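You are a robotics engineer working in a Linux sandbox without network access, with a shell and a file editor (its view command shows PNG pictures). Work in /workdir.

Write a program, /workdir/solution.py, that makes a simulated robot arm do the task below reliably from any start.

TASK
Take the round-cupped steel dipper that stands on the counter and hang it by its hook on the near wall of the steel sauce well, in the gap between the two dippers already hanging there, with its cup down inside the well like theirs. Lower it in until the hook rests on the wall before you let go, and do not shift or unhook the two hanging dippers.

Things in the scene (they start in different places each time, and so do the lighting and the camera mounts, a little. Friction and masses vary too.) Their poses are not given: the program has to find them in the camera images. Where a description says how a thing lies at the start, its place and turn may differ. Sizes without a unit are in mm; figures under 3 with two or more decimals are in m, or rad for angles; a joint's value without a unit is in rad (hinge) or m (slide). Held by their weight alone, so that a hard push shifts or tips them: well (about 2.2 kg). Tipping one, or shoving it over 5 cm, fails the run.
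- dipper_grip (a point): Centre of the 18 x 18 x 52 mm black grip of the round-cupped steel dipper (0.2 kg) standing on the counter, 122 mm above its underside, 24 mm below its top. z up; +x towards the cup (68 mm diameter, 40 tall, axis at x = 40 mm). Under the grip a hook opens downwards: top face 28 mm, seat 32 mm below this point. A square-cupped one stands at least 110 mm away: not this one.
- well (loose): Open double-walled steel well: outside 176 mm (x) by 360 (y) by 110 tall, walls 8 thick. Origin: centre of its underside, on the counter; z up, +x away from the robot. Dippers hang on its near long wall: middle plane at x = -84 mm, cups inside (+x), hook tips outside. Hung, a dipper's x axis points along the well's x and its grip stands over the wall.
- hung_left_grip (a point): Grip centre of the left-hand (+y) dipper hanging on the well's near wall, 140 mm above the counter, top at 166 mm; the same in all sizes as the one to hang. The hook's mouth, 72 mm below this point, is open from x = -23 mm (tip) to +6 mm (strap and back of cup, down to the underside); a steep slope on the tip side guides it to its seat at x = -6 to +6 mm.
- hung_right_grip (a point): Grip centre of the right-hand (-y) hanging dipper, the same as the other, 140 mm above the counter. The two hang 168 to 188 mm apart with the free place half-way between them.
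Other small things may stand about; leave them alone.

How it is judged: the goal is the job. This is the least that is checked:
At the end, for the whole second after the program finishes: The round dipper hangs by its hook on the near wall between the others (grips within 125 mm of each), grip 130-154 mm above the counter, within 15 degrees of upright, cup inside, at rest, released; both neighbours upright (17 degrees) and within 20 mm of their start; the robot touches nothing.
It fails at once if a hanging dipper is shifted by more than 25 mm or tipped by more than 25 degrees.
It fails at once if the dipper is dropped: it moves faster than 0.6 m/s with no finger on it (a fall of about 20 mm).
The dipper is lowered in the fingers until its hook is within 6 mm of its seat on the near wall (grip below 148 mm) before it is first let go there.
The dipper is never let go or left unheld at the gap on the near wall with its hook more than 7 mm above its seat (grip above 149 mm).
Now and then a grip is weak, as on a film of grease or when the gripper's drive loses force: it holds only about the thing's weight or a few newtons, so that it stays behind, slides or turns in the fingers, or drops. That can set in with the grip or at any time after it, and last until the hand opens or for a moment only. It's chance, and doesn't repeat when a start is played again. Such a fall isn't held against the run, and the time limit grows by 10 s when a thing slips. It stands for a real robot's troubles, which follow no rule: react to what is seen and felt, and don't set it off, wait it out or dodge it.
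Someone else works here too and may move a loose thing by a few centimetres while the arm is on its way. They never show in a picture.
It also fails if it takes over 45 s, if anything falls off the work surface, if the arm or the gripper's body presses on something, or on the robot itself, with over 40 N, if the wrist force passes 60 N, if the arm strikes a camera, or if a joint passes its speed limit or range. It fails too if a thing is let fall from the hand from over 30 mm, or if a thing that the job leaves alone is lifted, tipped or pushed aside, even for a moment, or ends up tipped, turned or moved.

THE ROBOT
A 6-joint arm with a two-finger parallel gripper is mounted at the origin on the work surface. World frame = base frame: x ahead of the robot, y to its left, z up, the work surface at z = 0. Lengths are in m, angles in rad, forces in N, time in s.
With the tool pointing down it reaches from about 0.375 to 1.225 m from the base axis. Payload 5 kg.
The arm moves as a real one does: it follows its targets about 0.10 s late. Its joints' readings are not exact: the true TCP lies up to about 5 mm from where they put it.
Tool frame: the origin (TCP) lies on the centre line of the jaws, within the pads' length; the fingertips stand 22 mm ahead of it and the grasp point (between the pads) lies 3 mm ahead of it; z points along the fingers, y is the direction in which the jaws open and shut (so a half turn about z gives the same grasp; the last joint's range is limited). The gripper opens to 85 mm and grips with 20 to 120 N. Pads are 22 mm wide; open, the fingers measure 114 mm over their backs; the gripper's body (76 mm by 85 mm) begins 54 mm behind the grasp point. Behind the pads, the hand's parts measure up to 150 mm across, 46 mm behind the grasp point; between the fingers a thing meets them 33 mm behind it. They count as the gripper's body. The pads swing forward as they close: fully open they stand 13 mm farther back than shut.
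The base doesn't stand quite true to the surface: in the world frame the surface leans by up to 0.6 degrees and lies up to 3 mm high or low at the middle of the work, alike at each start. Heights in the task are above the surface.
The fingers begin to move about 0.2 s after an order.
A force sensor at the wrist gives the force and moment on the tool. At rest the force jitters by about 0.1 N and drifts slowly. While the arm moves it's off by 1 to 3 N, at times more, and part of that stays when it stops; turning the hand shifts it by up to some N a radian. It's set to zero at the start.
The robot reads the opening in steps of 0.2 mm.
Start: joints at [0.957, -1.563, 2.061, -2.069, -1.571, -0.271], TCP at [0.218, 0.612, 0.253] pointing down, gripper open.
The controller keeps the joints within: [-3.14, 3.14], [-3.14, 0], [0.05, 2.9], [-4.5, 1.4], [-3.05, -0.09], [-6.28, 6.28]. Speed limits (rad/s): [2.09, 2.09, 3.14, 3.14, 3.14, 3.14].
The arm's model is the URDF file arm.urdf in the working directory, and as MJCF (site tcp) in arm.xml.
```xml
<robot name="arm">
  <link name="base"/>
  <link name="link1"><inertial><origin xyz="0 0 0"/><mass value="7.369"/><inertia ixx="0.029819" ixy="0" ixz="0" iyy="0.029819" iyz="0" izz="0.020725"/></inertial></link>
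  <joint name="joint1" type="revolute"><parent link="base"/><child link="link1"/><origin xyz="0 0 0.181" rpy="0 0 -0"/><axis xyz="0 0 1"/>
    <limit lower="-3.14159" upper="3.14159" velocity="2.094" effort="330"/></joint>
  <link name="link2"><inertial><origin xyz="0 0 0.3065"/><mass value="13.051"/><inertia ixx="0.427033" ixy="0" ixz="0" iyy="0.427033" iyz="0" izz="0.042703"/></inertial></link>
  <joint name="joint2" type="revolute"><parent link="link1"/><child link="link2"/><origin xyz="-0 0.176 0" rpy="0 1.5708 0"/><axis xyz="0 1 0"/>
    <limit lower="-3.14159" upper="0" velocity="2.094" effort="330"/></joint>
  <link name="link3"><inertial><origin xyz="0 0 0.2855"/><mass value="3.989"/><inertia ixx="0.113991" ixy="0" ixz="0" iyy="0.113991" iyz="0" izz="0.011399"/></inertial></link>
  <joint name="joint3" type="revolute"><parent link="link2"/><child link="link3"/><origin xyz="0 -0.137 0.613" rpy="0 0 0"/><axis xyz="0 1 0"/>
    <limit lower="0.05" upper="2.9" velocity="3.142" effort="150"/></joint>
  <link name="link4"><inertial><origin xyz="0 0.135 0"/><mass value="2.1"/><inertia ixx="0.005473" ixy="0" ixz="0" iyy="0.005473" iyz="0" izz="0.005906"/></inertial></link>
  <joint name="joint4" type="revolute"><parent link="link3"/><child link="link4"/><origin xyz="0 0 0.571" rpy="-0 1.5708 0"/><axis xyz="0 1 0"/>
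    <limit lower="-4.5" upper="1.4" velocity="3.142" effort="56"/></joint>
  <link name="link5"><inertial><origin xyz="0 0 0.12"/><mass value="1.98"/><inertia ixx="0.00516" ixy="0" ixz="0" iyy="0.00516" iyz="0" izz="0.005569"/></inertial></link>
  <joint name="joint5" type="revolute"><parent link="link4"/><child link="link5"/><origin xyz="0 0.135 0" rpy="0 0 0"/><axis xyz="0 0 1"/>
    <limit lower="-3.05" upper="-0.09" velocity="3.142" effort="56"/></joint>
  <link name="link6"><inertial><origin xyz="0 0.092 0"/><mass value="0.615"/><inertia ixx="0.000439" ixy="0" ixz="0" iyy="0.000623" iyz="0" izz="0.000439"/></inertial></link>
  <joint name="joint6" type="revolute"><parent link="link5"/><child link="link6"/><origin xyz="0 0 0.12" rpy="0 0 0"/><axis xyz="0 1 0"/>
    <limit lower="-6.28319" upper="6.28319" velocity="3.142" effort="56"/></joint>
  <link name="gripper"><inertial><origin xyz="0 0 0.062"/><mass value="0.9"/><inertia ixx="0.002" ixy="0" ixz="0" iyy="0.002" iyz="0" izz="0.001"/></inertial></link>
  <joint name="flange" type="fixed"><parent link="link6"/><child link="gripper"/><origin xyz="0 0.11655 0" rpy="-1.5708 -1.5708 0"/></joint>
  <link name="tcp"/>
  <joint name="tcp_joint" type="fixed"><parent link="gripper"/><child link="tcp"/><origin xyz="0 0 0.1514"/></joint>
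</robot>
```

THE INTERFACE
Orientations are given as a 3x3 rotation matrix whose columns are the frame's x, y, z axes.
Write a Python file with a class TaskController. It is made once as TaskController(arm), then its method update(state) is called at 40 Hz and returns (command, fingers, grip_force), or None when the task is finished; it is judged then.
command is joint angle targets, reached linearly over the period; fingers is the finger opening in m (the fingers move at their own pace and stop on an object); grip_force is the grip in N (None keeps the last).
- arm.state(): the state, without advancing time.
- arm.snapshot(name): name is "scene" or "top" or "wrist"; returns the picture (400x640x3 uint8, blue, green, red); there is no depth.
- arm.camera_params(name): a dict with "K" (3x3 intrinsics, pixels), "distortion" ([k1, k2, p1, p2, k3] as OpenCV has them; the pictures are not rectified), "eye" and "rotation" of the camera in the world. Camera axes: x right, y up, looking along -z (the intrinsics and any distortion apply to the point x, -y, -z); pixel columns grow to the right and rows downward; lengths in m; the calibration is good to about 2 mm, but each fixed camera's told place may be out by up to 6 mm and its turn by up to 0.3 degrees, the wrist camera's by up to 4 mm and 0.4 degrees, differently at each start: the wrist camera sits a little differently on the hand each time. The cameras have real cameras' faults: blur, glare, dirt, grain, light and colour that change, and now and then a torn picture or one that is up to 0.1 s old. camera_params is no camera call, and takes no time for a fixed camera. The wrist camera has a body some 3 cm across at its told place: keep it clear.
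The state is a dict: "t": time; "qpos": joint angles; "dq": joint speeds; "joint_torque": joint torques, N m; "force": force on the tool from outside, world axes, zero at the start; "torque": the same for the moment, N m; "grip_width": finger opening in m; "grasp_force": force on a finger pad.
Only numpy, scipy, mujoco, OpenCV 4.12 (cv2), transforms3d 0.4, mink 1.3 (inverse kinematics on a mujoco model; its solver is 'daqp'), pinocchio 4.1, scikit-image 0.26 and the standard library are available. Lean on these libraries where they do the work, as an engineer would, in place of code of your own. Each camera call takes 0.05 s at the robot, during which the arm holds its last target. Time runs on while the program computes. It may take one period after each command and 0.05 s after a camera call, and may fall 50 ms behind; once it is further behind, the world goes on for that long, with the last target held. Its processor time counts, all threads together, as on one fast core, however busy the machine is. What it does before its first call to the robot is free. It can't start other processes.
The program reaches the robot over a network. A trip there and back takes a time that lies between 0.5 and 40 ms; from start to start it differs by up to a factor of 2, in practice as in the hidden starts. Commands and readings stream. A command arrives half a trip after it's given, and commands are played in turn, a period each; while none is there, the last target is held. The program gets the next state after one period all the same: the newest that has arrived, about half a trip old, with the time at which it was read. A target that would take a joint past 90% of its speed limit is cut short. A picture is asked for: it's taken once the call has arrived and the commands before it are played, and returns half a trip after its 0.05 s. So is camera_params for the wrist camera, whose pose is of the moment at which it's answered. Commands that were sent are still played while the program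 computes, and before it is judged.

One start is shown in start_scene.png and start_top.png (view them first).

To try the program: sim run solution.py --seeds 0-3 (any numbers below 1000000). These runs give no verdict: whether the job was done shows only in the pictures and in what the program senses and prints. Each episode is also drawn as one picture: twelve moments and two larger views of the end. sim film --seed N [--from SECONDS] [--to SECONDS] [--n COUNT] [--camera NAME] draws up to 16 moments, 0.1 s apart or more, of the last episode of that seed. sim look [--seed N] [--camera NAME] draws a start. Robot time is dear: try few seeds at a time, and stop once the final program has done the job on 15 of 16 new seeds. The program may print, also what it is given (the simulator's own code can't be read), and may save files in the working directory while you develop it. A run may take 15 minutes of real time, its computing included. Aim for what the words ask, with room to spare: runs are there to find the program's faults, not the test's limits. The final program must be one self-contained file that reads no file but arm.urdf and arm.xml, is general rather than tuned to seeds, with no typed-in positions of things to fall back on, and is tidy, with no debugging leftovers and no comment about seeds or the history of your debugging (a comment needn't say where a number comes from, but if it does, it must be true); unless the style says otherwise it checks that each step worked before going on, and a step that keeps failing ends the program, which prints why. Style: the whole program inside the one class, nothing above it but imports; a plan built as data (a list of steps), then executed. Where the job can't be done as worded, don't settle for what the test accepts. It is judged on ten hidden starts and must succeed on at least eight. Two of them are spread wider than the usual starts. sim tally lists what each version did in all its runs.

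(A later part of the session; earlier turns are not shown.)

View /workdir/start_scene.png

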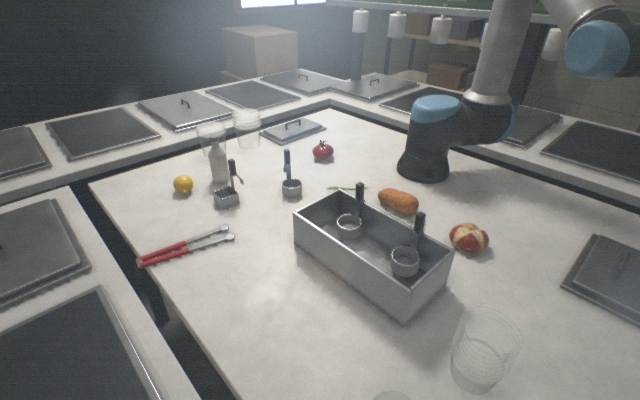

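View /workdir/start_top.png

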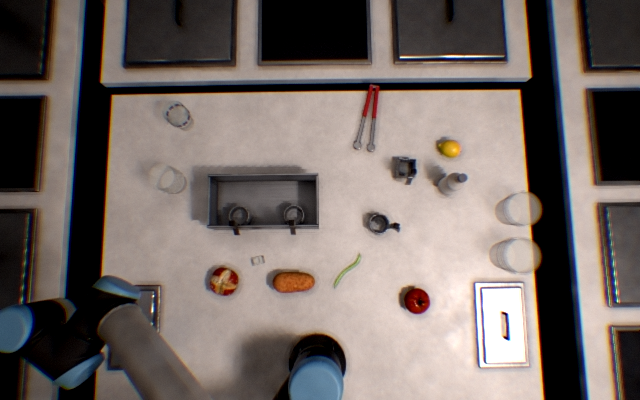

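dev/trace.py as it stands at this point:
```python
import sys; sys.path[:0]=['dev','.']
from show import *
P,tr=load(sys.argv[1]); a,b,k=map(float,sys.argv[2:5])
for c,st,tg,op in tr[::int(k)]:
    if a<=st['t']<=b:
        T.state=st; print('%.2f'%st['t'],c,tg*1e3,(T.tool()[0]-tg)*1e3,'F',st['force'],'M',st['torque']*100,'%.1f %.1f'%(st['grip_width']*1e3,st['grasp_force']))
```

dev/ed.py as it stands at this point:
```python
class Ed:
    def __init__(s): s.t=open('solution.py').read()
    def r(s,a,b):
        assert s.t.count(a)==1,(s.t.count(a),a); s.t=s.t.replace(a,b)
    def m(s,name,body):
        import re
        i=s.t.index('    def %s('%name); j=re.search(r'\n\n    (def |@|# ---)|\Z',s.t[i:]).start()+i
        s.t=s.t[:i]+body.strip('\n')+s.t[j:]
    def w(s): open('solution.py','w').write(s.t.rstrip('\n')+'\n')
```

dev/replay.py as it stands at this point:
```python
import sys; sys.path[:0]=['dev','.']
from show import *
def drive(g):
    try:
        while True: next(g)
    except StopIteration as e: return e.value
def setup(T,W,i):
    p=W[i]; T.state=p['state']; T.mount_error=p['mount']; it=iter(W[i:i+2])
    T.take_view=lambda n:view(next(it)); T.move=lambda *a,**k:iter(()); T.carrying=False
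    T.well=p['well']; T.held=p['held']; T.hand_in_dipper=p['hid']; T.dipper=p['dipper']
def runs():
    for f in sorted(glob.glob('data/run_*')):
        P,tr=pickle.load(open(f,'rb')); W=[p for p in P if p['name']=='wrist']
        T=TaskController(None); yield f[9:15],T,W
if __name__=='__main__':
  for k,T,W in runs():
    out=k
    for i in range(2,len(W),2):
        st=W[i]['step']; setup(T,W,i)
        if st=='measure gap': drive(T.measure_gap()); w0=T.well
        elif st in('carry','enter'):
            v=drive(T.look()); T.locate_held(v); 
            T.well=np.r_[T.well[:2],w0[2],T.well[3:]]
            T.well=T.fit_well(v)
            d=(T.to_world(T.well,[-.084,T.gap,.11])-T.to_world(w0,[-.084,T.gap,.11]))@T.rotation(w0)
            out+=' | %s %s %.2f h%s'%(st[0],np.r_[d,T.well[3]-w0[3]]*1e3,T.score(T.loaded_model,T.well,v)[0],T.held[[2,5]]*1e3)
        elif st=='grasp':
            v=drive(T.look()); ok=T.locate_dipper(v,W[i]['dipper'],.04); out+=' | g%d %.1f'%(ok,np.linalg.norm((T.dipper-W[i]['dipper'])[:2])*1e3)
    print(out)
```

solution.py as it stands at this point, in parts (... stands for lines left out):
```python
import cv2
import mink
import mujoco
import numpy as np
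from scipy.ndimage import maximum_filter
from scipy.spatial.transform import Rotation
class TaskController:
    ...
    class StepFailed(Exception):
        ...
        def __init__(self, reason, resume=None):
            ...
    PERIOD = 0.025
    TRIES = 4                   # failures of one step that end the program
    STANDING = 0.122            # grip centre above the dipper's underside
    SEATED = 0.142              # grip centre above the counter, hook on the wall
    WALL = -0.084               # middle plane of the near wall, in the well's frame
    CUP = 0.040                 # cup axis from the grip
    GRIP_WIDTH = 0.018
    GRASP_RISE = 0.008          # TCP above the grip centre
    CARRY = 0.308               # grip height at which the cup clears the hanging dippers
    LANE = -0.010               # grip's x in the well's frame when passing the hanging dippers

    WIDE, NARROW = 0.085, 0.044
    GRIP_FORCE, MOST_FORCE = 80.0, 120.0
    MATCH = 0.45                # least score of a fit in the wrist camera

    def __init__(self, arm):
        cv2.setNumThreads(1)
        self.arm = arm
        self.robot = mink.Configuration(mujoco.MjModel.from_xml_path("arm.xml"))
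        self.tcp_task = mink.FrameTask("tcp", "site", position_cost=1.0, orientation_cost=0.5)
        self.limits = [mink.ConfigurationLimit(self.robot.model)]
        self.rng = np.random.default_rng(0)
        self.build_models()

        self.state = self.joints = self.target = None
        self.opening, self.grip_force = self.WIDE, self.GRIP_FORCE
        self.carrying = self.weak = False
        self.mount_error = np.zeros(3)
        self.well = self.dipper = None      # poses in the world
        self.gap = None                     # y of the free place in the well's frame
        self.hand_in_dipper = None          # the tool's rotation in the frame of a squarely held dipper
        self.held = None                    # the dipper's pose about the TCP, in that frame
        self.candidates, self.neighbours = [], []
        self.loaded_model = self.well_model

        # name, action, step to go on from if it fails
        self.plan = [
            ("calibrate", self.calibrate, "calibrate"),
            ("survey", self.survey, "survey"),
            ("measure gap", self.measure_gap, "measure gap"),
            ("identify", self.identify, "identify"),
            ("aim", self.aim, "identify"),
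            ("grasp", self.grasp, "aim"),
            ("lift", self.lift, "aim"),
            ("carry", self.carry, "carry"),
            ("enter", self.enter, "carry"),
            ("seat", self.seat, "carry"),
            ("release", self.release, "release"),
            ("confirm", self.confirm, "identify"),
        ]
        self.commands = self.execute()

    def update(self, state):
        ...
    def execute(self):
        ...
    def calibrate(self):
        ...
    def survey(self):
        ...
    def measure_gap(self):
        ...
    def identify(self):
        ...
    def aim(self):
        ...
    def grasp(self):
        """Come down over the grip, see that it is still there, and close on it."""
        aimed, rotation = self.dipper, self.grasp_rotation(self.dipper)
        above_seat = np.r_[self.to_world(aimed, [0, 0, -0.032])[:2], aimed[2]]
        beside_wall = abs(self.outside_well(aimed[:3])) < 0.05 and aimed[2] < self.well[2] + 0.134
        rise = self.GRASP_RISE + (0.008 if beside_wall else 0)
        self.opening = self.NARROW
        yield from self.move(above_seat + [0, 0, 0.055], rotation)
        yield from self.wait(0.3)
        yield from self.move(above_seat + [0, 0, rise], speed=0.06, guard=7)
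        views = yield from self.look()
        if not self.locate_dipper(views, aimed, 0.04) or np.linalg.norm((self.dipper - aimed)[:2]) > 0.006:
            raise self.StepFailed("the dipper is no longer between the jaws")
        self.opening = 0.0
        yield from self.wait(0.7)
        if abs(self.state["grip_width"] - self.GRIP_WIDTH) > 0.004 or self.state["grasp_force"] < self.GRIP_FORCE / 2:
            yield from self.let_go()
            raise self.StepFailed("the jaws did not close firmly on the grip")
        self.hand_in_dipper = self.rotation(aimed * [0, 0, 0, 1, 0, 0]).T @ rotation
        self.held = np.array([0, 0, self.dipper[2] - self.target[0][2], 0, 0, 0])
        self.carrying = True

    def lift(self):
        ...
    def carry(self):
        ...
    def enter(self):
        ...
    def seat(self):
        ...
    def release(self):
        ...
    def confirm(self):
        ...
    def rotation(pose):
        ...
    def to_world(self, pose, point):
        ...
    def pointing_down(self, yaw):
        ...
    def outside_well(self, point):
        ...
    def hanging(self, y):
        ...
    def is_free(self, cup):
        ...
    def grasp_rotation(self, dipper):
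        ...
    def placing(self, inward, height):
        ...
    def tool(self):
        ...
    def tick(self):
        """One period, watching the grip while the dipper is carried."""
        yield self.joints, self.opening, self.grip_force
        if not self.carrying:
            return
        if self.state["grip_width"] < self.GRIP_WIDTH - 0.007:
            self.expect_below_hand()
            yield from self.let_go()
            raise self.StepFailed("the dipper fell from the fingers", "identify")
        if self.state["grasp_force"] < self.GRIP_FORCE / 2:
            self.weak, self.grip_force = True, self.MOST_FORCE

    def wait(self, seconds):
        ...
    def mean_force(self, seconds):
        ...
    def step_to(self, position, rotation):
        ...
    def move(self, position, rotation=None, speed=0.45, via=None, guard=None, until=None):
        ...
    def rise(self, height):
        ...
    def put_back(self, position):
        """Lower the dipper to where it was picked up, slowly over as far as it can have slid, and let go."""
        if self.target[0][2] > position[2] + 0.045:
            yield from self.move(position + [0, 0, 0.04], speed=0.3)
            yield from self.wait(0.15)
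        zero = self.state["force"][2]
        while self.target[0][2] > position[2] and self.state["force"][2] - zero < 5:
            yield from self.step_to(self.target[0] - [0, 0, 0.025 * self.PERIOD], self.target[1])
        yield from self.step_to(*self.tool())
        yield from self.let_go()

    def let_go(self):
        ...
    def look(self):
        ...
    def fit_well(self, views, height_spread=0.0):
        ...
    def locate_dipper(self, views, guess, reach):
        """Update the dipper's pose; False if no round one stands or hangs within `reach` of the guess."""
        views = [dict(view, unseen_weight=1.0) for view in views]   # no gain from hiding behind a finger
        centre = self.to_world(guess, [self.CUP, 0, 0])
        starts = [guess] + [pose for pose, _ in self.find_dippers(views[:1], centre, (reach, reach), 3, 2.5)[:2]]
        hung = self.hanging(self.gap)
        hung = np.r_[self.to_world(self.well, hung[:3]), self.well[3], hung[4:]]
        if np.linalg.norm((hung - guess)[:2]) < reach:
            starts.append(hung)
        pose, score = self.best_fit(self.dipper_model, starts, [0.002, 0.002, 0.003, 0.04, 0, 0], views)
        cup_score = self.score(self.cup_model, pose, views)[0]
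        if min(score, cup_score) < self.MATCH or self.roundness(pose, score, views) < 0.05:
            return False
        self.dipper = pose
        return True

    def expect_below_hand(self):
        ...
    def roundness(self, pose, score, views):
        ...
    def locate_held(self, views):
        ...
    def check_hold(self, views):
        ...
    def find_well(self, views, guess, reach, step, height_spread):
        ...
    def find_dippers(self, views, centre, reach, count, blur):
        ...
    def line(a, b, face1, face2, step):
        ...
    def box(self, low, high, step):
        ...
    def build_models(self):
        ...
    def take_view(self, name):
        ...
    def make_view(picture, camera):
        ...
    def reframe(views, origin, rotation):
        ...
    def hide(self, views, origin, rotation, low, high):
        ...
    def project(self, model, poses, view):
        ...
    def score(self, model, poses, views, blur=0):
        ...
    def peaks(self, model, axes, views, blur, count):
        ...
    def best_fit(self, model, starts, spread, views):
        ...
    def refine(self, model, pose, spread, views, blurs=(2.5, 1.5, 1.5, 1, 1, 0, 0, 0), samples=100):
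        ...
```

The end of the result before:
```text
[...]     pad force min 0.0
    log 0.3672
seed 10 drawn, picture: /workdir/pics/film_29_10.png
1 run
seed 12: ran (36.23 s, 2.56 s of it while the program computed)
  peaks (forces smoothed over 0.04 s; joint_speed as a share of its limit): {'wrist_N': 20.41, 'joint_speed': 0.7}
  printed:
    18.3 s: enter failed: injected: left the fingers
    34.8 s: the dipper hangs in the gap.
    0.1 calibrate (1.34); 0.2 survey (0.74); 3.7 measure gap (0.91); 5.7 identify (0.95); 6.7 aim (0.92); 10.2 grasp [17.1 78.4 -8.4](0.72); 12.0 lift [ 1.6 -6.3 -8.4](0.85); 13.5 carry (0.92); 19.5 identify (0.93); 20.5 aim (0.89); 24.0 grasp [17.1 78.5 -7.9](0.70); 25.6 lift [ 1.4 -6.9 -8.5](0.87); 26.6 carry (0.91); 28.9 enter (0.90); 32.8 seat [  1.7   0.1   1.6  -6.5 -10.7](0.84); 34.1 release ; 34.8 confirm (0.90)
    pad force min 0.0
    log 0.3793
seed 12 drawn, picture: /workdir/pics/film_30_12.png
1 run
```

```bash
cd /workdir; python3 dev/trace.py 0.3672 27.8 28.3 1;python3 dev/trace.py 0.3672 32.4 34.2 3; python3 dev/trace.py 0.3793 16.5 17.9 3; python3 dev/trace.py 0.3856 12.3 15 4
```

View /workdir/pics/film_29_10.png

```text
27.82 grasp [608.5  90.7 149.5] [-0.1  0.   0. ] F [-3.8 -1.4 10.9] M [-48.6  66.5  -1.5] 17.1 77.4
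27.84 grasp [608.5  90.7 149.5] [0.  0.  0.1] F [-1.4  0.4  2.4] M [26.9 51.2  0.3] 17.1 77.8
27.87 grasp [608.5  90.7 149.5] [0.  0.  0.1] F [-1.8  0.   3.2] M [13.8 65.1  0. ] 17.1 77.9
27.89 grasp [608.5  90.7 149.5] [0.  0.  0.1] F [-1.9  0.1  3.2] M [15.  65.6  0.4] 17.1 77.9
27.92 grasp [608.5  90.7 149.5] [0.  0.  0.1] F [-1.8  0.2  3.3] M [14.8 65.7  0.7] 17.1 77.9
27.94 grasp [608.5  90.7 149.5] [0.  0.  0.1] F [-1.9  0.3  3.3] M [14.1 65.8  0.4] 17.1 77.9
27.97 grasp [608.5  90.7 149.5] [0.  0.  0.1] F [-1.9  0.1  3.2] M [14.8 66.1  0.5] 17.1 77.9
27.99 grasp [608.5  90.7 149.5] [-0.1  0.   0. ] F [-6.5  0.5  3.8] M [ 13.8 163.7   0.4] 17.1 80.1
28.02 grasp [608.5  90.7 149.5] [-0.2  0.  -0. ] F [-3.4 -0.   3. ] M [ 14.2 108.2   1.9] 17.1 79.6
28.04 grasp [608.5  90.7 149.5] [-0.2  0.  -0.1] F [-3.6  0.2  3. ] M [ 15.6 119.3   0.8] 17.1 79.6
28.07 grasp [608.5  90.7 149.5] [-0.2  0.  -0.1] F [-3.1  0.5  0.1] M [ 18.1 105.9   0.4] 17.3 57.7
28.09 grasp [608.5  90.7 149.5] [-0.2  0.1 -0.1] F [-2.6  0.1  1.1] M [14.2 91.8  1.1] 17.5 44.0
28.12 grasp [608.5  90.7 149.5] [-0.2  0.1 -0.1] F [-2.6  0.   1.4] M [14.6 89.4  0.7] 17.5 39.6
28.14 grasp [608.5  90.7 149.5] [-0.2  0.1 -0.1] F [-2.6  0.2  1.3] M [15.  90.6  0.7] 17.5 37.9
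28.17 grasp [608.5  90.7 149.5] [-0.2  0.1 -0.1] F [-2.6  0.3  1.5] M [14.7 90.9  0. ] 17.5 37.2
28.19 grasp [608.5  90.7 149.5] [-0.2  0.1 -0.1] F [-2.8  0.2  1.4] M [15.3 92.2  0.8] 17.5 36.9
28.22 grasp [608.5  90.7 149.5] [-0.2  0.1 -0.1] F [-2.8  0.1  1.5] M [15.3 91.5  0. ] 17.5 36.9
28.24 grasp [608.5  90.7 149.5] [-0.2  0.1 -0.1] F [-2.6  0.3  1.5] M [15.6 92.5  0.8] 17.5 36.8
28.27 grasp [608.5  90.7 149.5] [-0.2  0.1 -0.1] F [-2.7  0.3  1.4] M [14.9 91.4  0.5] 17.5 36.8
28.29 grasp [608.5  90.7 149.5] [-0.2  0.1 -0.1] F [-2.7  0.2  1.5] M [15.3 91.4  0.7] 17.5 36.8
32.54 grasp [607.8  89.3 153.6] [ 0. -0. -0.] F [ 0.3 -0.3 -0. ] M [-0.2  1.2 -1.3] 44.1 0.0
32.62 grasp [607.8  89.3 153.6] [-0. -0. -0.] F [ 0.4 -0.3 -0. ] M [-0.1  2.2 -0.6] 44.1 0.0
32.69 grasp [607.8  89.3 153.6] [ 0.  0. -0.] F [ 0.6 -0.1 -0.1] M [ 0.6  1.8 -1.1] 44.1 0.0
32.77 grasp [607.8  89.3 153.6] [ 0. -0.  0.] F [ 0.4 -0.3 -0.2] M [ 0.5  0.8 -0.9] 38.2 0.0
32.84 grasp [607.8  89.3 153.6] [ 0. -0. -0.] F [ 0.4 -0.1 -0.2] M [ 0.2  1.4 -0.8] 27.0 0.0
32.92 grasp [607.8  89.3 153.6] [ 0.1 -0.   0.1] F [ 9.5 -1.2  5.7] M [ -47.8 -362.3   -1.5] 17.1 78.3
32.99 grasp [607.8  89.3 153.6] [ 0.2 -0.   0.2] F [ 0.4 -0.4  2.9] M [-0.   4.   0.1] 16.9 78.9
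33.07 grasp [607.8  89.3 153.6] [ 0.2 -0.   0.2] F [ 0.4 -0.2  2.7] M [ 0.1  1.5 -0.7] 16.9 78.9
33.14 grasp [607.8  89.3 153.6] [ 0.2 -0.   0.2] F [ 0.4 -0.3  2.9] M [-0.5  1.4  0.2] 16.9 78.9
33.22 lift [607.8  89.3 153.7] [ 0.2 -0.   0.2] F [ 0.4 -0.3  2.9] M [0.1 1.3 0. ] 16.9 78.9
33.29 lift [607.8  89.3 155.2] [ 0.2 -0.  -1.3] F [ 1.  -0.3  1.8] M [ -0.5 -14.8   0.5] 16.9 78.8
33.37 lift [607.8  89.3 159.7] [-0.1  0.  -5.4] F [-0.2  0.  -2.9] M [ 2.6 10.7  0.2] 16.9 78.4
33.44 lift [607.8  89.3 165.5] [-0.4  0.  -8.6] F [ 0.1 -0.2 -3.3] M [2.  9.5 0.6] 16.9 78.4
33.52 lift [607.8  89.3 170. ] [-0.3  0.  -8.2] F [ 0.4  0.2 -2.5] M [ 1.3  8.  -1. ] 16.9 78.4
33.59 lift [607.8  89.3 171.6] [-0.1  0.  -4.6] F [ 0.4 -0.2 -1.8] M [ 2.1  7.8 -0.7] 16.9 78.4
33.67 lift [607.8  89.3 171.6] [-0.   0.  -1.3] F [ 0.4 -0.3 -1.6] M [ 1.5  6.7 -0.1] 16.9 78.4
33.74 lift [607.8  89.3 171.6] [-0.   0.  -0.3] F [ 0.2 -0.3 -2.1] M [ 2.   6.9 -0.3] 16.9 78.4
33.82 lift [607.8  89.3 171.6] [-0.1  0.  -0.2] F [ 0.3 -0.3 -2.6] M [ 2.2  8.  -0.4] 16.9 78.4
33.89 lift [607.8  89.3 171.6] [-0.2  0.  -0.2] F [ 0.3 -0.2 -2.5] M [2.  7.6 0.1] 16.9 78.4
34.08 lift [607.8  89.3 172. ] [-0.2  0.  -0.5] F [ 0.5 -0.4 -2.5] M [ 2.   7.8 -0.2] 16.9 78.4
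34.15 lift [607.8  89.3 176.1] [-0.2  0.  -4.5] F [ 0.3 -0.5 -2.8] M [ 1.6  8.3 -0.2] 16.9 78.4
16.51 enter [517.1  73.9 148.2] [-0.1  0.   2.9] F [-0.4  0.3 -1.7] M [-4.2  4.8 -0.5] 17.1 78.0
16.58 enter [517.1  73.9 146.3] [-0.1  0.   2.9] F [-0.2  0.2 -1.9] M [-3.3  3.4 -0.1] 17.1 78.0
16.66 enter [517.1  73.9 144.4] [-0.1  0.   2.9] F [-0.1  0.3 -1.5] M [-4.8  5.8 -1. ] 17.1 78.0
16.73 enter [517.1  73.9 142.6] [-0.1  0.   2.9] F [-0.1 -0.  -1.7] M [-4.5  5.4 -0.6] 17.1 78.0
16.81 enter [517.1  73.9 140.7] [-0.1  0.   2.9] F [-0.4 -0.  -1.7] M [-4.9  5.1 -0.3] 17.1 78.0
16.88 enter [517.1  73.9 138.8] [-0.1  0.   2.9] F [-0.6 -0.1 -1.7] M [-3.9  4.2 -0. ] 17.1 78.0
16.96 enter [517.1  73.9 136.9] [-0.1  0.   2.9] F [-0.2  0.1 -1.5] M [-2.8  6.  -0.4] 17.1 78.0
17.03 enter [517.1  73.9 138.1] [0. 0. 0.] F [-3.8  0.7 19.2] M [19.4 35.7  3.9] 17.1 80.8
17.11 enter [517.1  73.9 138.1] [ 1.  -0.2  0. ] F [ 1.5 -0.2  5.2] M [-13.4 -90.1  -0.8] 17.1 79.2
17.18 enter [517.1  73.9 138.1] [ 0.5 -0.1  0.2] F [ 0.1 -0.1  1.8] M [-14.  -38.7  -0.2] 17.1 78.5
17.26 enter [517.1  73.9 138.1] [ 0.3 -0.1  0.2] F [ 0.2 -0.3  1.9] M [-13.7 -41.4  -0.3] 17.1 78.5
17.33 enter [517.1  73.9 138.1] [ 0.1 -0.   0.1] F [-0.8 -0.1 -0.3] M [-0.5 -1.7 -0.4] 26.6 0.0
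17.41 enter [517.1  73.9 138.1] [ 0. -0.  0.] F [-0.7  0.1 -0.1] M [-0.5 -2.5 -0.9] 37.8 0.0
17.48 enter [517.1  73.9 138.1] [0. 0. 0.] F [-0.6 -0.1 -0.3] M [-1.2 -3.1  0.4] 43.9 0.0
17.56 enter [517.1  73.9 138.1] [ 0. -0.  0.] F [-0.6  0.1 -0.1] M [-0.4 -2.6 -0.5] 44.1 0.0
17.63 enter [517.1  73.9 138.1] [0. 0. 0.] F [-0.4 -0.  -0.2] M [-0.9 -2.8  0.4] 44.1 0.0
17.71 enter [517.1  73.9 138.1] [-0.  0. -0.] F [-0.5 -0.  -0.1] M [-0.8 -2.5 -0.1] 44.1 0.0
17.78 enter [517.1  73.9 138.1] [ 0. -0.  0.] F [-0.5  0.1  0. ] M [-0.7 -3.1  0.1] 44.1 0.0
17.86 enter [517.1  73.9 138.1] [0. 0. 0.] F [-0.5 -0.  -0.1] M [-1.1 -2.7  0.3] 44.1 0.0
12.32 lift [ 505.4 -289.2  157. ] [ -0.3   0.3 -10.8] F [-0.  -0.3 -4.4] M [6.7 7.3 1.2] 17.1 78.0
12.43 lift [ 505.4 -289.2  178.5] [ -0.4   0.4 -23.7] F [-0.5 -0.2 -4.4] M [7.  8.5 1.4] 17.1 78.0
12.53 lift [ 505.4 -289.2  209. ] [ -0.4   0.4 -35.2] F [-0.5 -0.5 -5.2] M [6.9 7.9 0.9] 17.1 78.0
12.62 lift [ 505.4 -289.2  225.3] [ -0.2   0.2 -22.9] F [ 0.5  1.3 -4.6] M [8.2 3.5 0.7] 16.5 117.0
12.72 lift [ 505.4 -289.2  211.9] [ 0.7 -0.7 10.6] F [-0.3 -0.8  2. ] M [ 1.1 -0.8  1.1] 16.5 117.1
12.82 lift [ 505.4 -289.2  186.8] [ 0.6 -0.5 27.6] F [ 0.2 -0.3 -0.5] M [7.6 6.1 1.1] 16.5 117.1
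12.93 lift [ 505.4 -289.2  169.2] [ 0.2 -0.2 22.9] F [ 0.4 -0.5 -3.2] M [6.4 7.2 1.1] 16.5 117.1
13.03 lift [ 505.4 -289.2  166.8] [-0.4  0.4  6.1] F [ 0.   0.1 -5.6] M [ 8.6 10.1  0.4] 16.5 117.1
13.12 lift [ 505.4 -289.2  166.8] [-0.5  0.5  0.1] F [-0.2 -0.4 -3.4] M [7.1 7.7 1.1] 16.5 117.1
13.22 lift [ 505.4 -289.2  164.9] [-0.2  0.2  1.5] F [-0.2 -0.7 -2.6] M [7.1 7.  1. ] 16.5 117.1
13.32 lift [ 505.4 -289.2  162.4] [-0.1  0.1  2.7] F [-0.2 -0.5 -2.5] M [6.2 6.4 0.6] 16.5 117.1
13.43 lift [ 505.4 -289.2  159.9] [-0.1  0.1  2.8] F [-0.5 -0.1 -2.6] M [7.2 7.2 1.4] 16.5 117.1
13.53 lift [ 505.4 -289.2  157.4] [-0.1  0.1  2.8] F [-0.  -0.1 -2.8] M [6.1 6.6 0. ] 16.5 117.1
13.62 lift [ 505.4 -289.2  154.9] [-0.1  0.1  2.8] F [-0.2 -0.  -2.8] M [5.8 6.9 0.3] 16.5 117.1
13.72 lift [ 505.4 -289.2  152.4] [-0.1  0.2  2.8] F [-0.  -0.5 -3. ] M [6.2 7.2 1.9] 16.5 117.1
13.82 lift [ 505.4 -289.2  149.9] [-0.1  0.2  2.8] F [-0.1 -0.4 -2.9] M [6.4 6.5 0.6] 16.5 117.1
13.93 lift [ 505.4 -289.2  147.4] [-0.1  0.1  2.8] F [-0.1 -0.5 -3. ] M [7.2 6.9 0.7] 16.5 117.1
14.03 lift [ 505.4 -289.2  144.9] [-0.1  0.2  2.8] F [-0.4 -0.2 -2.6] M [6.7 6.5 0.7] 16.5 117.1
14.12 lift [ 505.4 -289.2  142.4] [-0.1  0.2  2.8] F [-0.2 -0.1 -2.7] M [5.8 7.  0.3] 16.5 117.1
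14.22 lift [ 505.4 -289.2  139.9] [-0.1  0.2  2.8] F [-0.2 -0.2 -2.9] M [6.6 5.9 0.6] 16.5 117.1
14.32 lift [ 505.4 -289.2  137.4] [-0.1  0.2  2.8] F [ 0.2 -0.1 -3. ] M [6.7 6.1 0.6] 16.5 117.1
14.43 lift [ 505.4 -289.2  134.9] [-0.1  0.2  2.8] F [ 0.1 -0.6 -2.7] M [6.9 7.4 1.1] 16.5 117.1
14.53 lift [ 505.4 -289.2  132.4] [-0.1  0.2  2.8] F [ 0.2 -0.2 -2.8] M [6.6 6.9 0.3] 16.5 117.1
14.62 lift [ 505.4 -289.2  129.9] [-0.1  0.2  2.8] F [ 0.  -0.3 -2.9] M [6.6 7.8 1. ] 16.5 117.1
14.72 lift [ 505.4 -289.2  127.4] [-0.1  0.2  2.8] F [-0.4 -0.1 -2.8] M [5.9 7.3 1.1] 16.5 117.1
14.82 lift [ 505.3 -289.1  128.3] [-0.   0.  -0.6] F [-0.4 -0.2 -2.7] M [4.8 5.5 0.2] 16.5 117.1
14.93 lift [ 505.3 -289.1  128.3] [-0.2  0.2 -0.7] F [-0.  -0.1 -2.5] M [6.4 7.4 0.2] 16.5 117.1
```

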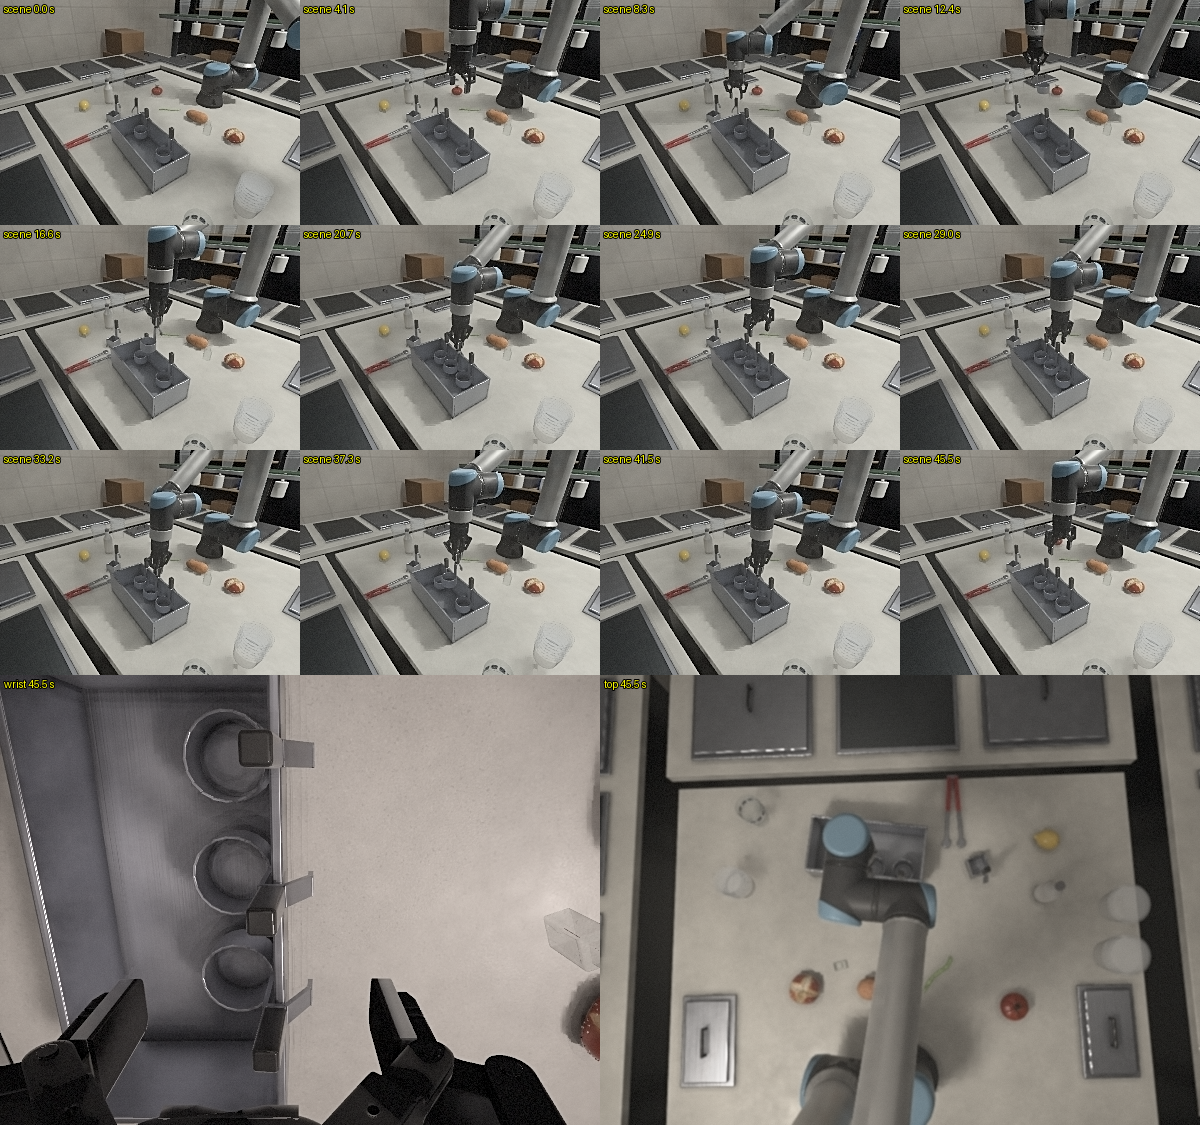

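```bash
cd /workdir; cat > dev/e6.py <<'E'
from ed import Ed
e=Ed()
e.r('''    GRIP_FORCE, MOST_FORCE = 80.0, 120.0
''','''    GRIP_FORCE, MOST_FORCE = 80.0, 120.0
    WEAK_FORCE = 62.0           # pad force under which the grip counts as giving way
''')
e.t=e.t.replace("self.GRIP_FORCE / 2","self.WEAK_FORCE")
e.r("MATCH = 0.45","MATCH = 0.4 ")
e.r("TRIES = 4 ","TRIES = 5 ")
e.r('''while self.target[0][2] > position[2] and''','''while self.tool()[0][2] > position[2] and''')
e.r('''        cup_score = self.score(self.cup_model, pose, views)[0]
        if min(score, cup_score) < self.MATCH or self.roundness(pose, score, views) < 0.05:
            return False
''','''        cup_score = self.score(self.cup_model, pose, views)[0]
        if min(score, cup_score) < self.MATCH or self.roundness(pose, score, views) < 0.05:
            return False
        if not self.is_free(self.to_world(pose, [self.CUP, 0, -0.1])):
            return False
''')
e.w()
E
PYTHONPATH=dev python3 dev/e6.py; cat > dev/t8.py <<'E'
import sys; sys.path[:0]=['dev','.']
from replay import *
np.set_printoptions(precision=2)
for k,T,W in runs():
    out=k
    for i in range(2,len(W),2):
        st=W[i]['step']; setup(T,W,i)
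        if st=='measure gap': drive(T.measure_gap())
        elif st in('identify','aim','grasp'):
            v=drive(T.look()); g=np.r_[W[i]['tool'][0][:2],.122,0,0,0] if st=='identify' else W[i]['dipper']
            def tr(g,r):
                ok=T.locate_dipper(v,g,r); vs=[dict(a,unseen_weight=1.) for a in v]; s=T.score(T.dipper_model,T.dipper,vs)[0]
                return ok,'%.2f/%.2f/%.2f'%(s,T.score(T.cup_model,T.dipper,vs)[0],T.roundness(T.dipper,s,vs))
            ok,s=tr(g,.12 if st=='identify' else .05); out+=' | %s '%st[0]+(s if ok else 'NO')
            if st=='identify':
                d=T.dipper
                for off in ([.15,0],[-.15,0],[0,.15],[0,-.15]):
                    ok,s=tr(g+np.r_[off,0,0,0,0],.08)
                    if ok and d is not None and np.linalg.norm((T.dipper-d)[:2])>.01: out+=' FALSE'+s
    print(out)
E
OMP_NUM_THREADS=1 python3 dev/t8.py; sed -n 1,290p solution.py
```

```text
0.3558 | i 0.85/0.87/0.39 | a 0.83/0.86/0.38 | g 0.63/0.53/0.21
0.3666 | i 0.74/0.70/0.26 | a 0.73/0.67/0.24 | g 0.66/0.60/0.20
0.3672 | i 0.81/0.77/0.29 | a 0.75/0.65/0.24 | g 0.60/0.50/0.19 | i 0.70/0.75/0.24 | a 0.69/0.78/0.27 | g 0.58/0.52/0.12 | a 0.67/0.68/0.24 | g 0.62/0.57/0.15
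import cv2
import mink
import mujoco
import numpy as np
from scipy.ndimage import maximum_filter
from scipy.spatial.transform import Rotation


class TaskController:
    """Hangs the round dipper on the well's near wall, between the two that hang there.

    Things are found by fitting edge models to the pictures: roughly with the fixed cameras, then
    closely with the wrist camera. The jaws close along the dipper's x axis, so the pads fix the
    hook's place across the wall. The seat is found by feel.

    A pose is (x, y, z, yaw, pitch, roll). Steps are generators that yield one command a period.
    """

    class StepFailed(Exception):
        """A step's check did not hold; `resume` names the step to go on from, if not the plan's."""

        def __init__(self, reason, resume=None):
            super().__init__(reason)
            self.resume = resume

    PERIOD = 0.025
    TRIES = 5                   # failures of one step that end the program

    STANDING = 0.122            # grip centre above the dipper's underside
    SEATED = 0.142              # grip centre above the counter, hook on the wall
    WALL = -0.084               # middle plane of the near wall, in the well's frame
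    CUP = 0.040                 # cup axis from the grip
    GRIP_WIDTH = 0.018
    GRASP_RISE = 0.008          # TCP above the grip centre
    CARRY = 0.308               # grip height at which the cup clears the hanging dippers
    LANE = -0.010               # grip's x in the well's frame when passing the hanging dippers

    WIDE, NARROW = 0.085, 0.044
    GRIP_FORCE, MOST_FORCE = 80.0, 120.0
    WEAK_FORCE = 62.0           # pad force under which the grip counts as giving way
    MATCH = 0.4                 # least score of a fit in the wrist camera

    def __init__(self, arm):
        cv2.setNumThreads(1)
        self.arm = arm
        self.robot = mink.Configuration(mujoco.MjModel.from_xml_path("arm.xml"))
        self.tcp_task = mink.FrameTask("tcp", "site", position_cost=1.0, orientation_cost=0.5)
        self.limits = [mink.ConfigurationLimit(self.robot.model)]
        self.rng = np.random.default_rng(0)
        self.build_models()

        self.state = self.joints = self.target = None
        self.opening, self.grip_force = self.WIDE, self.GRIP_FORCE
        self.carrying = self.weak = False
        self.mount_error = np.zeros(3)
        self.well = self.dipper = None      # poses in the world
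        self.gap = None                     # y of the free place in the well's frame
        self.hand_in_dipper = None          # the tool's rotation in the frame of a squarely held dipper
        self.held = None                    # the dipper's pose about the TCP, in that frame
        self.candidates, self.neighbours = [], []
        self.loaded_model = self.well_model

        # name, action, step to go on from if it fails
        self.plan = [
            ("calibrate", self.calibrate, "calibrate"),
            ("survey", self.survey, "survey"),
            ("measure gap", self.measure_gap, "measure gap"),
            ("identify", self.identify, "identify"),
            ("aim", self.aim, "identify"),
            ("grasp", self.grasp, "aim"),
            ("lift", self.lift, "aim"),
            ("carry", self.carry, "carry"),
            ("enter", self.enter, "carry"),
            ("seat", self.seat, "carry"),
            ("release", self.release, "release"),
            ("confirm", self.confirm, "identify"),
        ]
        self.commands = self.execute()

    def update(self, state):
        self.state = state
        if self.joints is None:
            self.joints = np.array(state["qpos"])
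            self.target = self.tool()
        return next(self.commands, None)

    def execute(self):
        names = [name for name, _, _ in self.plan]
        failures = dict.fromkeys(names, 0)
        index = 0
        while index < len(self.plan):
            name, action, fallback = self.plan[index]
            try:
                yield from action()
                index += 1
            except self.StepFailed as failure:
                failures[name] += 1
                print(f"{self.state['t']:.1f} s: {name} failed: {failure}")
                if failures[name] == self.TRIES:
                    print(f"Giving up: {name} keeps failing.")
                    return
                index = names.index(failure.resume or fallback)
        print(f"{self.state['t']:.1f} s: the dipper hangs in the gap.")

    # ------------------------------------------------------------------ steps

    def calibrate(self):
        """Find how far the wrist camera is from its told place by where it sees the finger pads."""
        yield from self.wait(0.05)
        views = self.reframe([self.take_view("wrist") for _ in range(2)], *self.tool())
        span = np.arange(-0.005, 0.0051, 0.001)
        start = self.peaks(self.pad_model, [span, span, span, 0, 0, 0], views[:1], 1.5, 1)[0]
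        pose, score = self.refine(self.pad_model, start, [0.001, 0.001, 0.001, 0, 0, 0], views)
        if score < 0.7:
            raise self.StepFailed("the wrist camera does not show the finger pads")
        self.mount_error = pose[:3]

    def survey(self):
        """Find the well and likely dippers with the fixed cameras, anywhere in reach ahead."""
        yield from self.wait(0.05)
        views = [self.take_view("top"), self.take_view("scene")]
        self.well, score = self.find_well(views, [0.62, 0.05, 0, 0, 0, 0], (0.27, 0.4, 0.7), 0.015, 0.0)
        if score < 0.4:
            raise self.StepFailed("no well in sight")
        fits = self.find_dippers(views, (0.6, 0, self.STANDING), (0.33, 0.6), 8, 1)
        fits = [(pose, score + min(0, self.roundness(pose, score, views))) for pose, score in fits
                if 0.3 < np.linalg.norm(pose[:2]) < 1.0]
        self.candidates = [pose for pose, _ in sorted(fits, key=lambda f: -f[1])]

    def measure_gap(self):
        """Find the free place on the wall: half-way between the hanging dippers."""
        yield from self.move(self.to_world(self.well, [-0.05, 0, 0.33]), self.pointing_down(self.well[3]))
        views = yield from self.look()
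        self.well = self.fit_well(views, height_spread=0.003)
        views = self.reframe(views, self.well[:3], self.rotation(self.well))
        ys = np.arange(-0.14, 0.1401, 0.002)
        poses = np.array([self.hanging(y) for y in ys])
        scores = self.score(self.dipper_model, poses, views, 1.5)
        apart = ys[:, None] - ys
        pairs = np.where((apart > 0.16) & (apart < 0.2), scores[:, None] + scores, -np.inf)
        fits = [self.refine(self.dipper_model, poses[i], [0.002, 0.002, 0.002, 0.04, 0.02, 0.01], views)
                for i in np.unravel_index(pairs.argmax(), pairs.shape)]
        if min(score for _, score in fits) < 0.35:
            raise self.StepFailed("the two hanging dippers are not both in sight")
        self.neighbours = [pose for pose, _ in fits]
        self.gap = np.mean(self.neighbours, axis=0)[1]
        parts = [self.well_model]
        for pose in self.neighbours:
            parts.append(self.dipper_model @ self.rotation(pose).T)
            parts[-1][:, 0] += pose[:3]
        self.loaded_model = np.concatenate(parts).astype(np.float32)

    def identify(self):
        """Look closely at the next likely place, and check that the cup there is round."""
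        if not self.candidates:
            raise self.StepFailed("no round dipper in sight")
        guess = self.candidates[0]
        yield from self.rise(0.27)
        self.opening = self.WIDE
        yield from self.move(guess[:3] + [0, 0, 0.16], self.grasp_rotation(guess))
        views = yield from self.look()
        if not self.locate_dipper(views, guess, 0.12):
            self.candidates = self.candidates[1:] + [guess]
            raise self.StepFailed("no upright round dipper here")
        self.candidates[0] = self.dipper

    def aim(self):
        """Centre the open jaws just above the grip."""
        yield from self.rise(self.dipper[2] + 0.075)
        self.opening = self.WIDE
        for _ in range(3):
            guess = self.dipper
            yield from self.move(guess[:3] + [0, 0, 0.075], self.grasp_rotation(guess))
            views = yield from self.look()
            if not self.locate_dipper(views, guess, 0.06):
                raise self.StepFailed("lost sight of the dipper")
            if np.linalg.norm((self.dipper - guess)[:2]) < 0.012:
                return
        raise self.StepFailed("the dipper does not stay in one place")

    def grasp(self):
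        """Come down over the grip, see that it is still there, and close on it."""
        aimed, rotation = self.dipper, self.grasp_rotation(self.dipper)
        above_seat = np.r_[self.to_world(aimed, [0, 0, -0.032])[:2], aimed[2]]
        beside_wall = abs(self.outside_well(aimed[:3])) < 0.05 and aimed[2] < self.well[2] + 0.134
        rise = self.GRASP_RISE + (0.008 if beside_wall else 0)
        self.opening = self.NARROW
        yield from self.move(above_seat + [0, 0, 0.055], rotation)
        yield from self.wait(0.3)
        yield from self.move(above_seat + [0, 0, rise], speed=0.06, guard=7)
        views = yield from self.look()
        if not self.locate_dipper(views, aimed, 0.04) or np.linalg.norm((self.dipper - aimed)[:2]) > 0.006:
            raise self.StepFailed("the dipper is no longer between the jaws")
        self.opening = 0.0
        yield from self.wait(0.7)
        if abs(self.state["grip_width"] - self.GRIP_WIDTH) > 0.004 or self.state["grasp_force"] < self.WEAK_FORCE:
            yield from self.let_go()
            raise self.StepFailed("the jaws did not close firmly on the grip")
        self.hand_in_dipper = self.rotation(aimed * [0, 0, 0, 1, 0, 0]).T @ rotation
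        self.held = np.array([0, 0, self.dipper[2] - self.target[0][2], 0, 0, 0])
        self.carrying = True

    def lift(self):
        """Lift a little, see that the dipper came along, and go on up; put it back if the grip gives."""
        start, before = self.target[0], self.held[2]
        yield from self.move(start + [0, 0, 0.018], speed=0.08, until=lambda: self.weak)
        views = yield from self.look()
        firm = not self.weak and self.locate_held(views) and before - self.held[2] < 0.006
        if firm:
            top = np.r_[start[:2], self.well[2] + self.CARRY - self.held[2]]
            yield from self.move(top, speed=0.35, until=lambda: self.weak)
        if self.weak or not firm:
            yield from self.put_back(start)
            raise self.StepFailed("the grip gave")

    def carry(self):
        """Bring the dipper over the middle of the well, in by its end so as to miss the hanging ones."""
        yield from self.rise(self.well[2] + self.CARRY - self.held[2])
        position, rotation = self.placing(self.LANE - self.WALL, self.CARRY)
        along = self.rotation(self.well)[:, 1]
        via = position + along * np.clip((self.target[0] - position) @ along, -0.3, 0.3)
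        yield from self.move(position, rotation, speed=0.4, via=via)
        views = yield from self.look()
        self.check_hold(views)
        self.well = self.fit_well(views)

    def enter(self):
        """Lower the cup into the well, until the hook's tip is just above the wall."""
        yield from self.move(*self.placing(0.02, self.CARRY - 0.01))
        yield from self.move(*self.placing(0.010, self.SEATED + 0.052), speed=0.15, guard=8)
        views = yield from self.look()
        self.check_hold(views)
        before, self.well = self.well, self.fit_well(views)
        if np.linalg.norm((self.well - before)[:2]) > 0.008:
            raise self.StepFailed("the well has moved")
        self.well = before  # measured from higher up, where more of it shows

    def seat(self):
        """Sink with the wall in the hook's mouth, yielding to sideways force, until the wall bears."""
        height, shift = self.SEATED + 0.052, 0.0
        yield from self.move(*self.placing(0.008, height), speed=0.03, guard=8)
        yield from self.wait(0.15)
        zero = yield from self.mean_force(0.1)
        across = self.rotation(self.well)[:, 0]
        bearing = 0
        for _ in range(round(7 / self.PERIOD)):
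            force = self.state["force"] - zero
            side, up = force @ across, force[2]
            bearing = bearing + 1 if up > 3 and abs(side) < max(1.5, 0.3 * up) else 0
            if bearing == 2 or height < self.SEATED - 0.007:
                break
            if np.linalg.norm(force) > 30:
                raise self.StepFailed("the dipper is jammed")
            shift += np.clip(0.004 * (side - np.clip(side, -1.2, 1.2)), -0.010, 0.010) * self.PERIOD
            if up > 6:
                height += 0.008 * self.PERIOD
            elif abs(side) < 3 and up < 3:
                height -= np.interp(height - self.SEATED, [0.008, 0.022], [0.008, 0.03]) * self.PERIOD
            inward = np.interp(height - self.SEATED, [0.018, 0.034], [0.0, 0.008])
            yield from self.step_to(*self.placing(inward + shift, height))
        else:
            raise self.StepFailed("the hook does not reach its seat")
        yield from self.step_to(np.r_[self.target[0][:2], self.tool()[0][2]], self.target[1])
        views = yield from self.look()
        self.check_hold(views)
        above = self.tool()[0][2] - self.placing(0, self.SEATED)[0][2]
        unloaded = (self.state["force"] - zero)[2] > 1
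        if above > (0.009 if unloaded else 0.004) or above < -0.012:
            raise self.StepFailed("the hook is not on its seat")

    def release(self):
        yield from self.let_go()
        if self.state["grip_width"] < self.NARROW - 0.008:
            raise self.StepFailed("the jaws did not open")
        yield from self.rise(self.well[2] + self.SEATED + 0.11)

    def confirm(self):
        """See that the dipper hangs at the gap, on the wall and upright."""
        self.opening = self.WIDE
        for _ in range(2):
            yield from self.wait(0.3)
            views = yield from self.look()
            pose, score = self.refine(self.dipper_model, self.hanging(self.gap), [0.002, 0.004, 0.003, 0.05, 0.03, 0.02],
                                      self.reframe(views, self.well[:3], self.rotation(self.well)))
            if score > self.MATCH and np.all(abs(pose - self.hanging(self.gap)) < [0.01, 0.02, 0.01, 0.3, 0.15, 0.15]):
                return
        self.expect_below_hand()
        raise self.StepFailed("the dipper is not seen hanging in the gap")

    # ------------------------------------------------------------------ geometry
Traceback (most recent call last):
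  File "/workdir/dev/t8.py", line 14, in <module>
    ok,s=tr(g,.12 if st=='identify' else .05); out+=' | %s '%st[0]+(s if ok else 'NO')
         ~~^^^^^^^^^^^^^^^^^^^^^^^^^^^^^^^^^^
  File "/workdir/dev/t8.py", line 12, in tr
    ok=T.locate_dipper(v,g,r); vs=[dict(a,unseen_weight=1.) for a in v]; s=T.score(T.dipper_model,T.dipper,vs)[0]
                                                                           ~~~~~~~^^^^^^^^^^^^^^^^^^^^^^^^^^^^
  File "/workdir/solution.py", line 627, in score
    u, v, du, dv, facing = self.project(model, poses, view)
                           ~~~~~~~~~~~~^^^^^^^^^^^^^^^^^^^^
  File "/workdir/solution.py", line 606, in project
    rotations, offsets = self.rotation(poses), poses[:, :3] - view["eye"]
                         ~~~~~~~~~~~~~^^^^^^^
  File "/workdir/solution.py", line 294, in rotation
    return Rotation.from_euler("ZYX", np.asarray(pose)[..., 3:]).as_matrix()
           ~~~~~~~~~~~~~~~~~~~^^^^^^^^^^^^^^^^^^^^^^^^^^^^^^^^^^
  File "scipy/spatial/transform/_rotation.pyx", line 1428, in scipy.spatial.transform._rotation.Rotation.from_euler
  File "scipy/spatial/transform/_rotation.pyx", line 541, in scipy.spatial.transform._rotation._format_angles
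ValueError: Expected `angles` to be at most 2-dimensional with width equal to number of axes specified, got (1, 0) for shape
```

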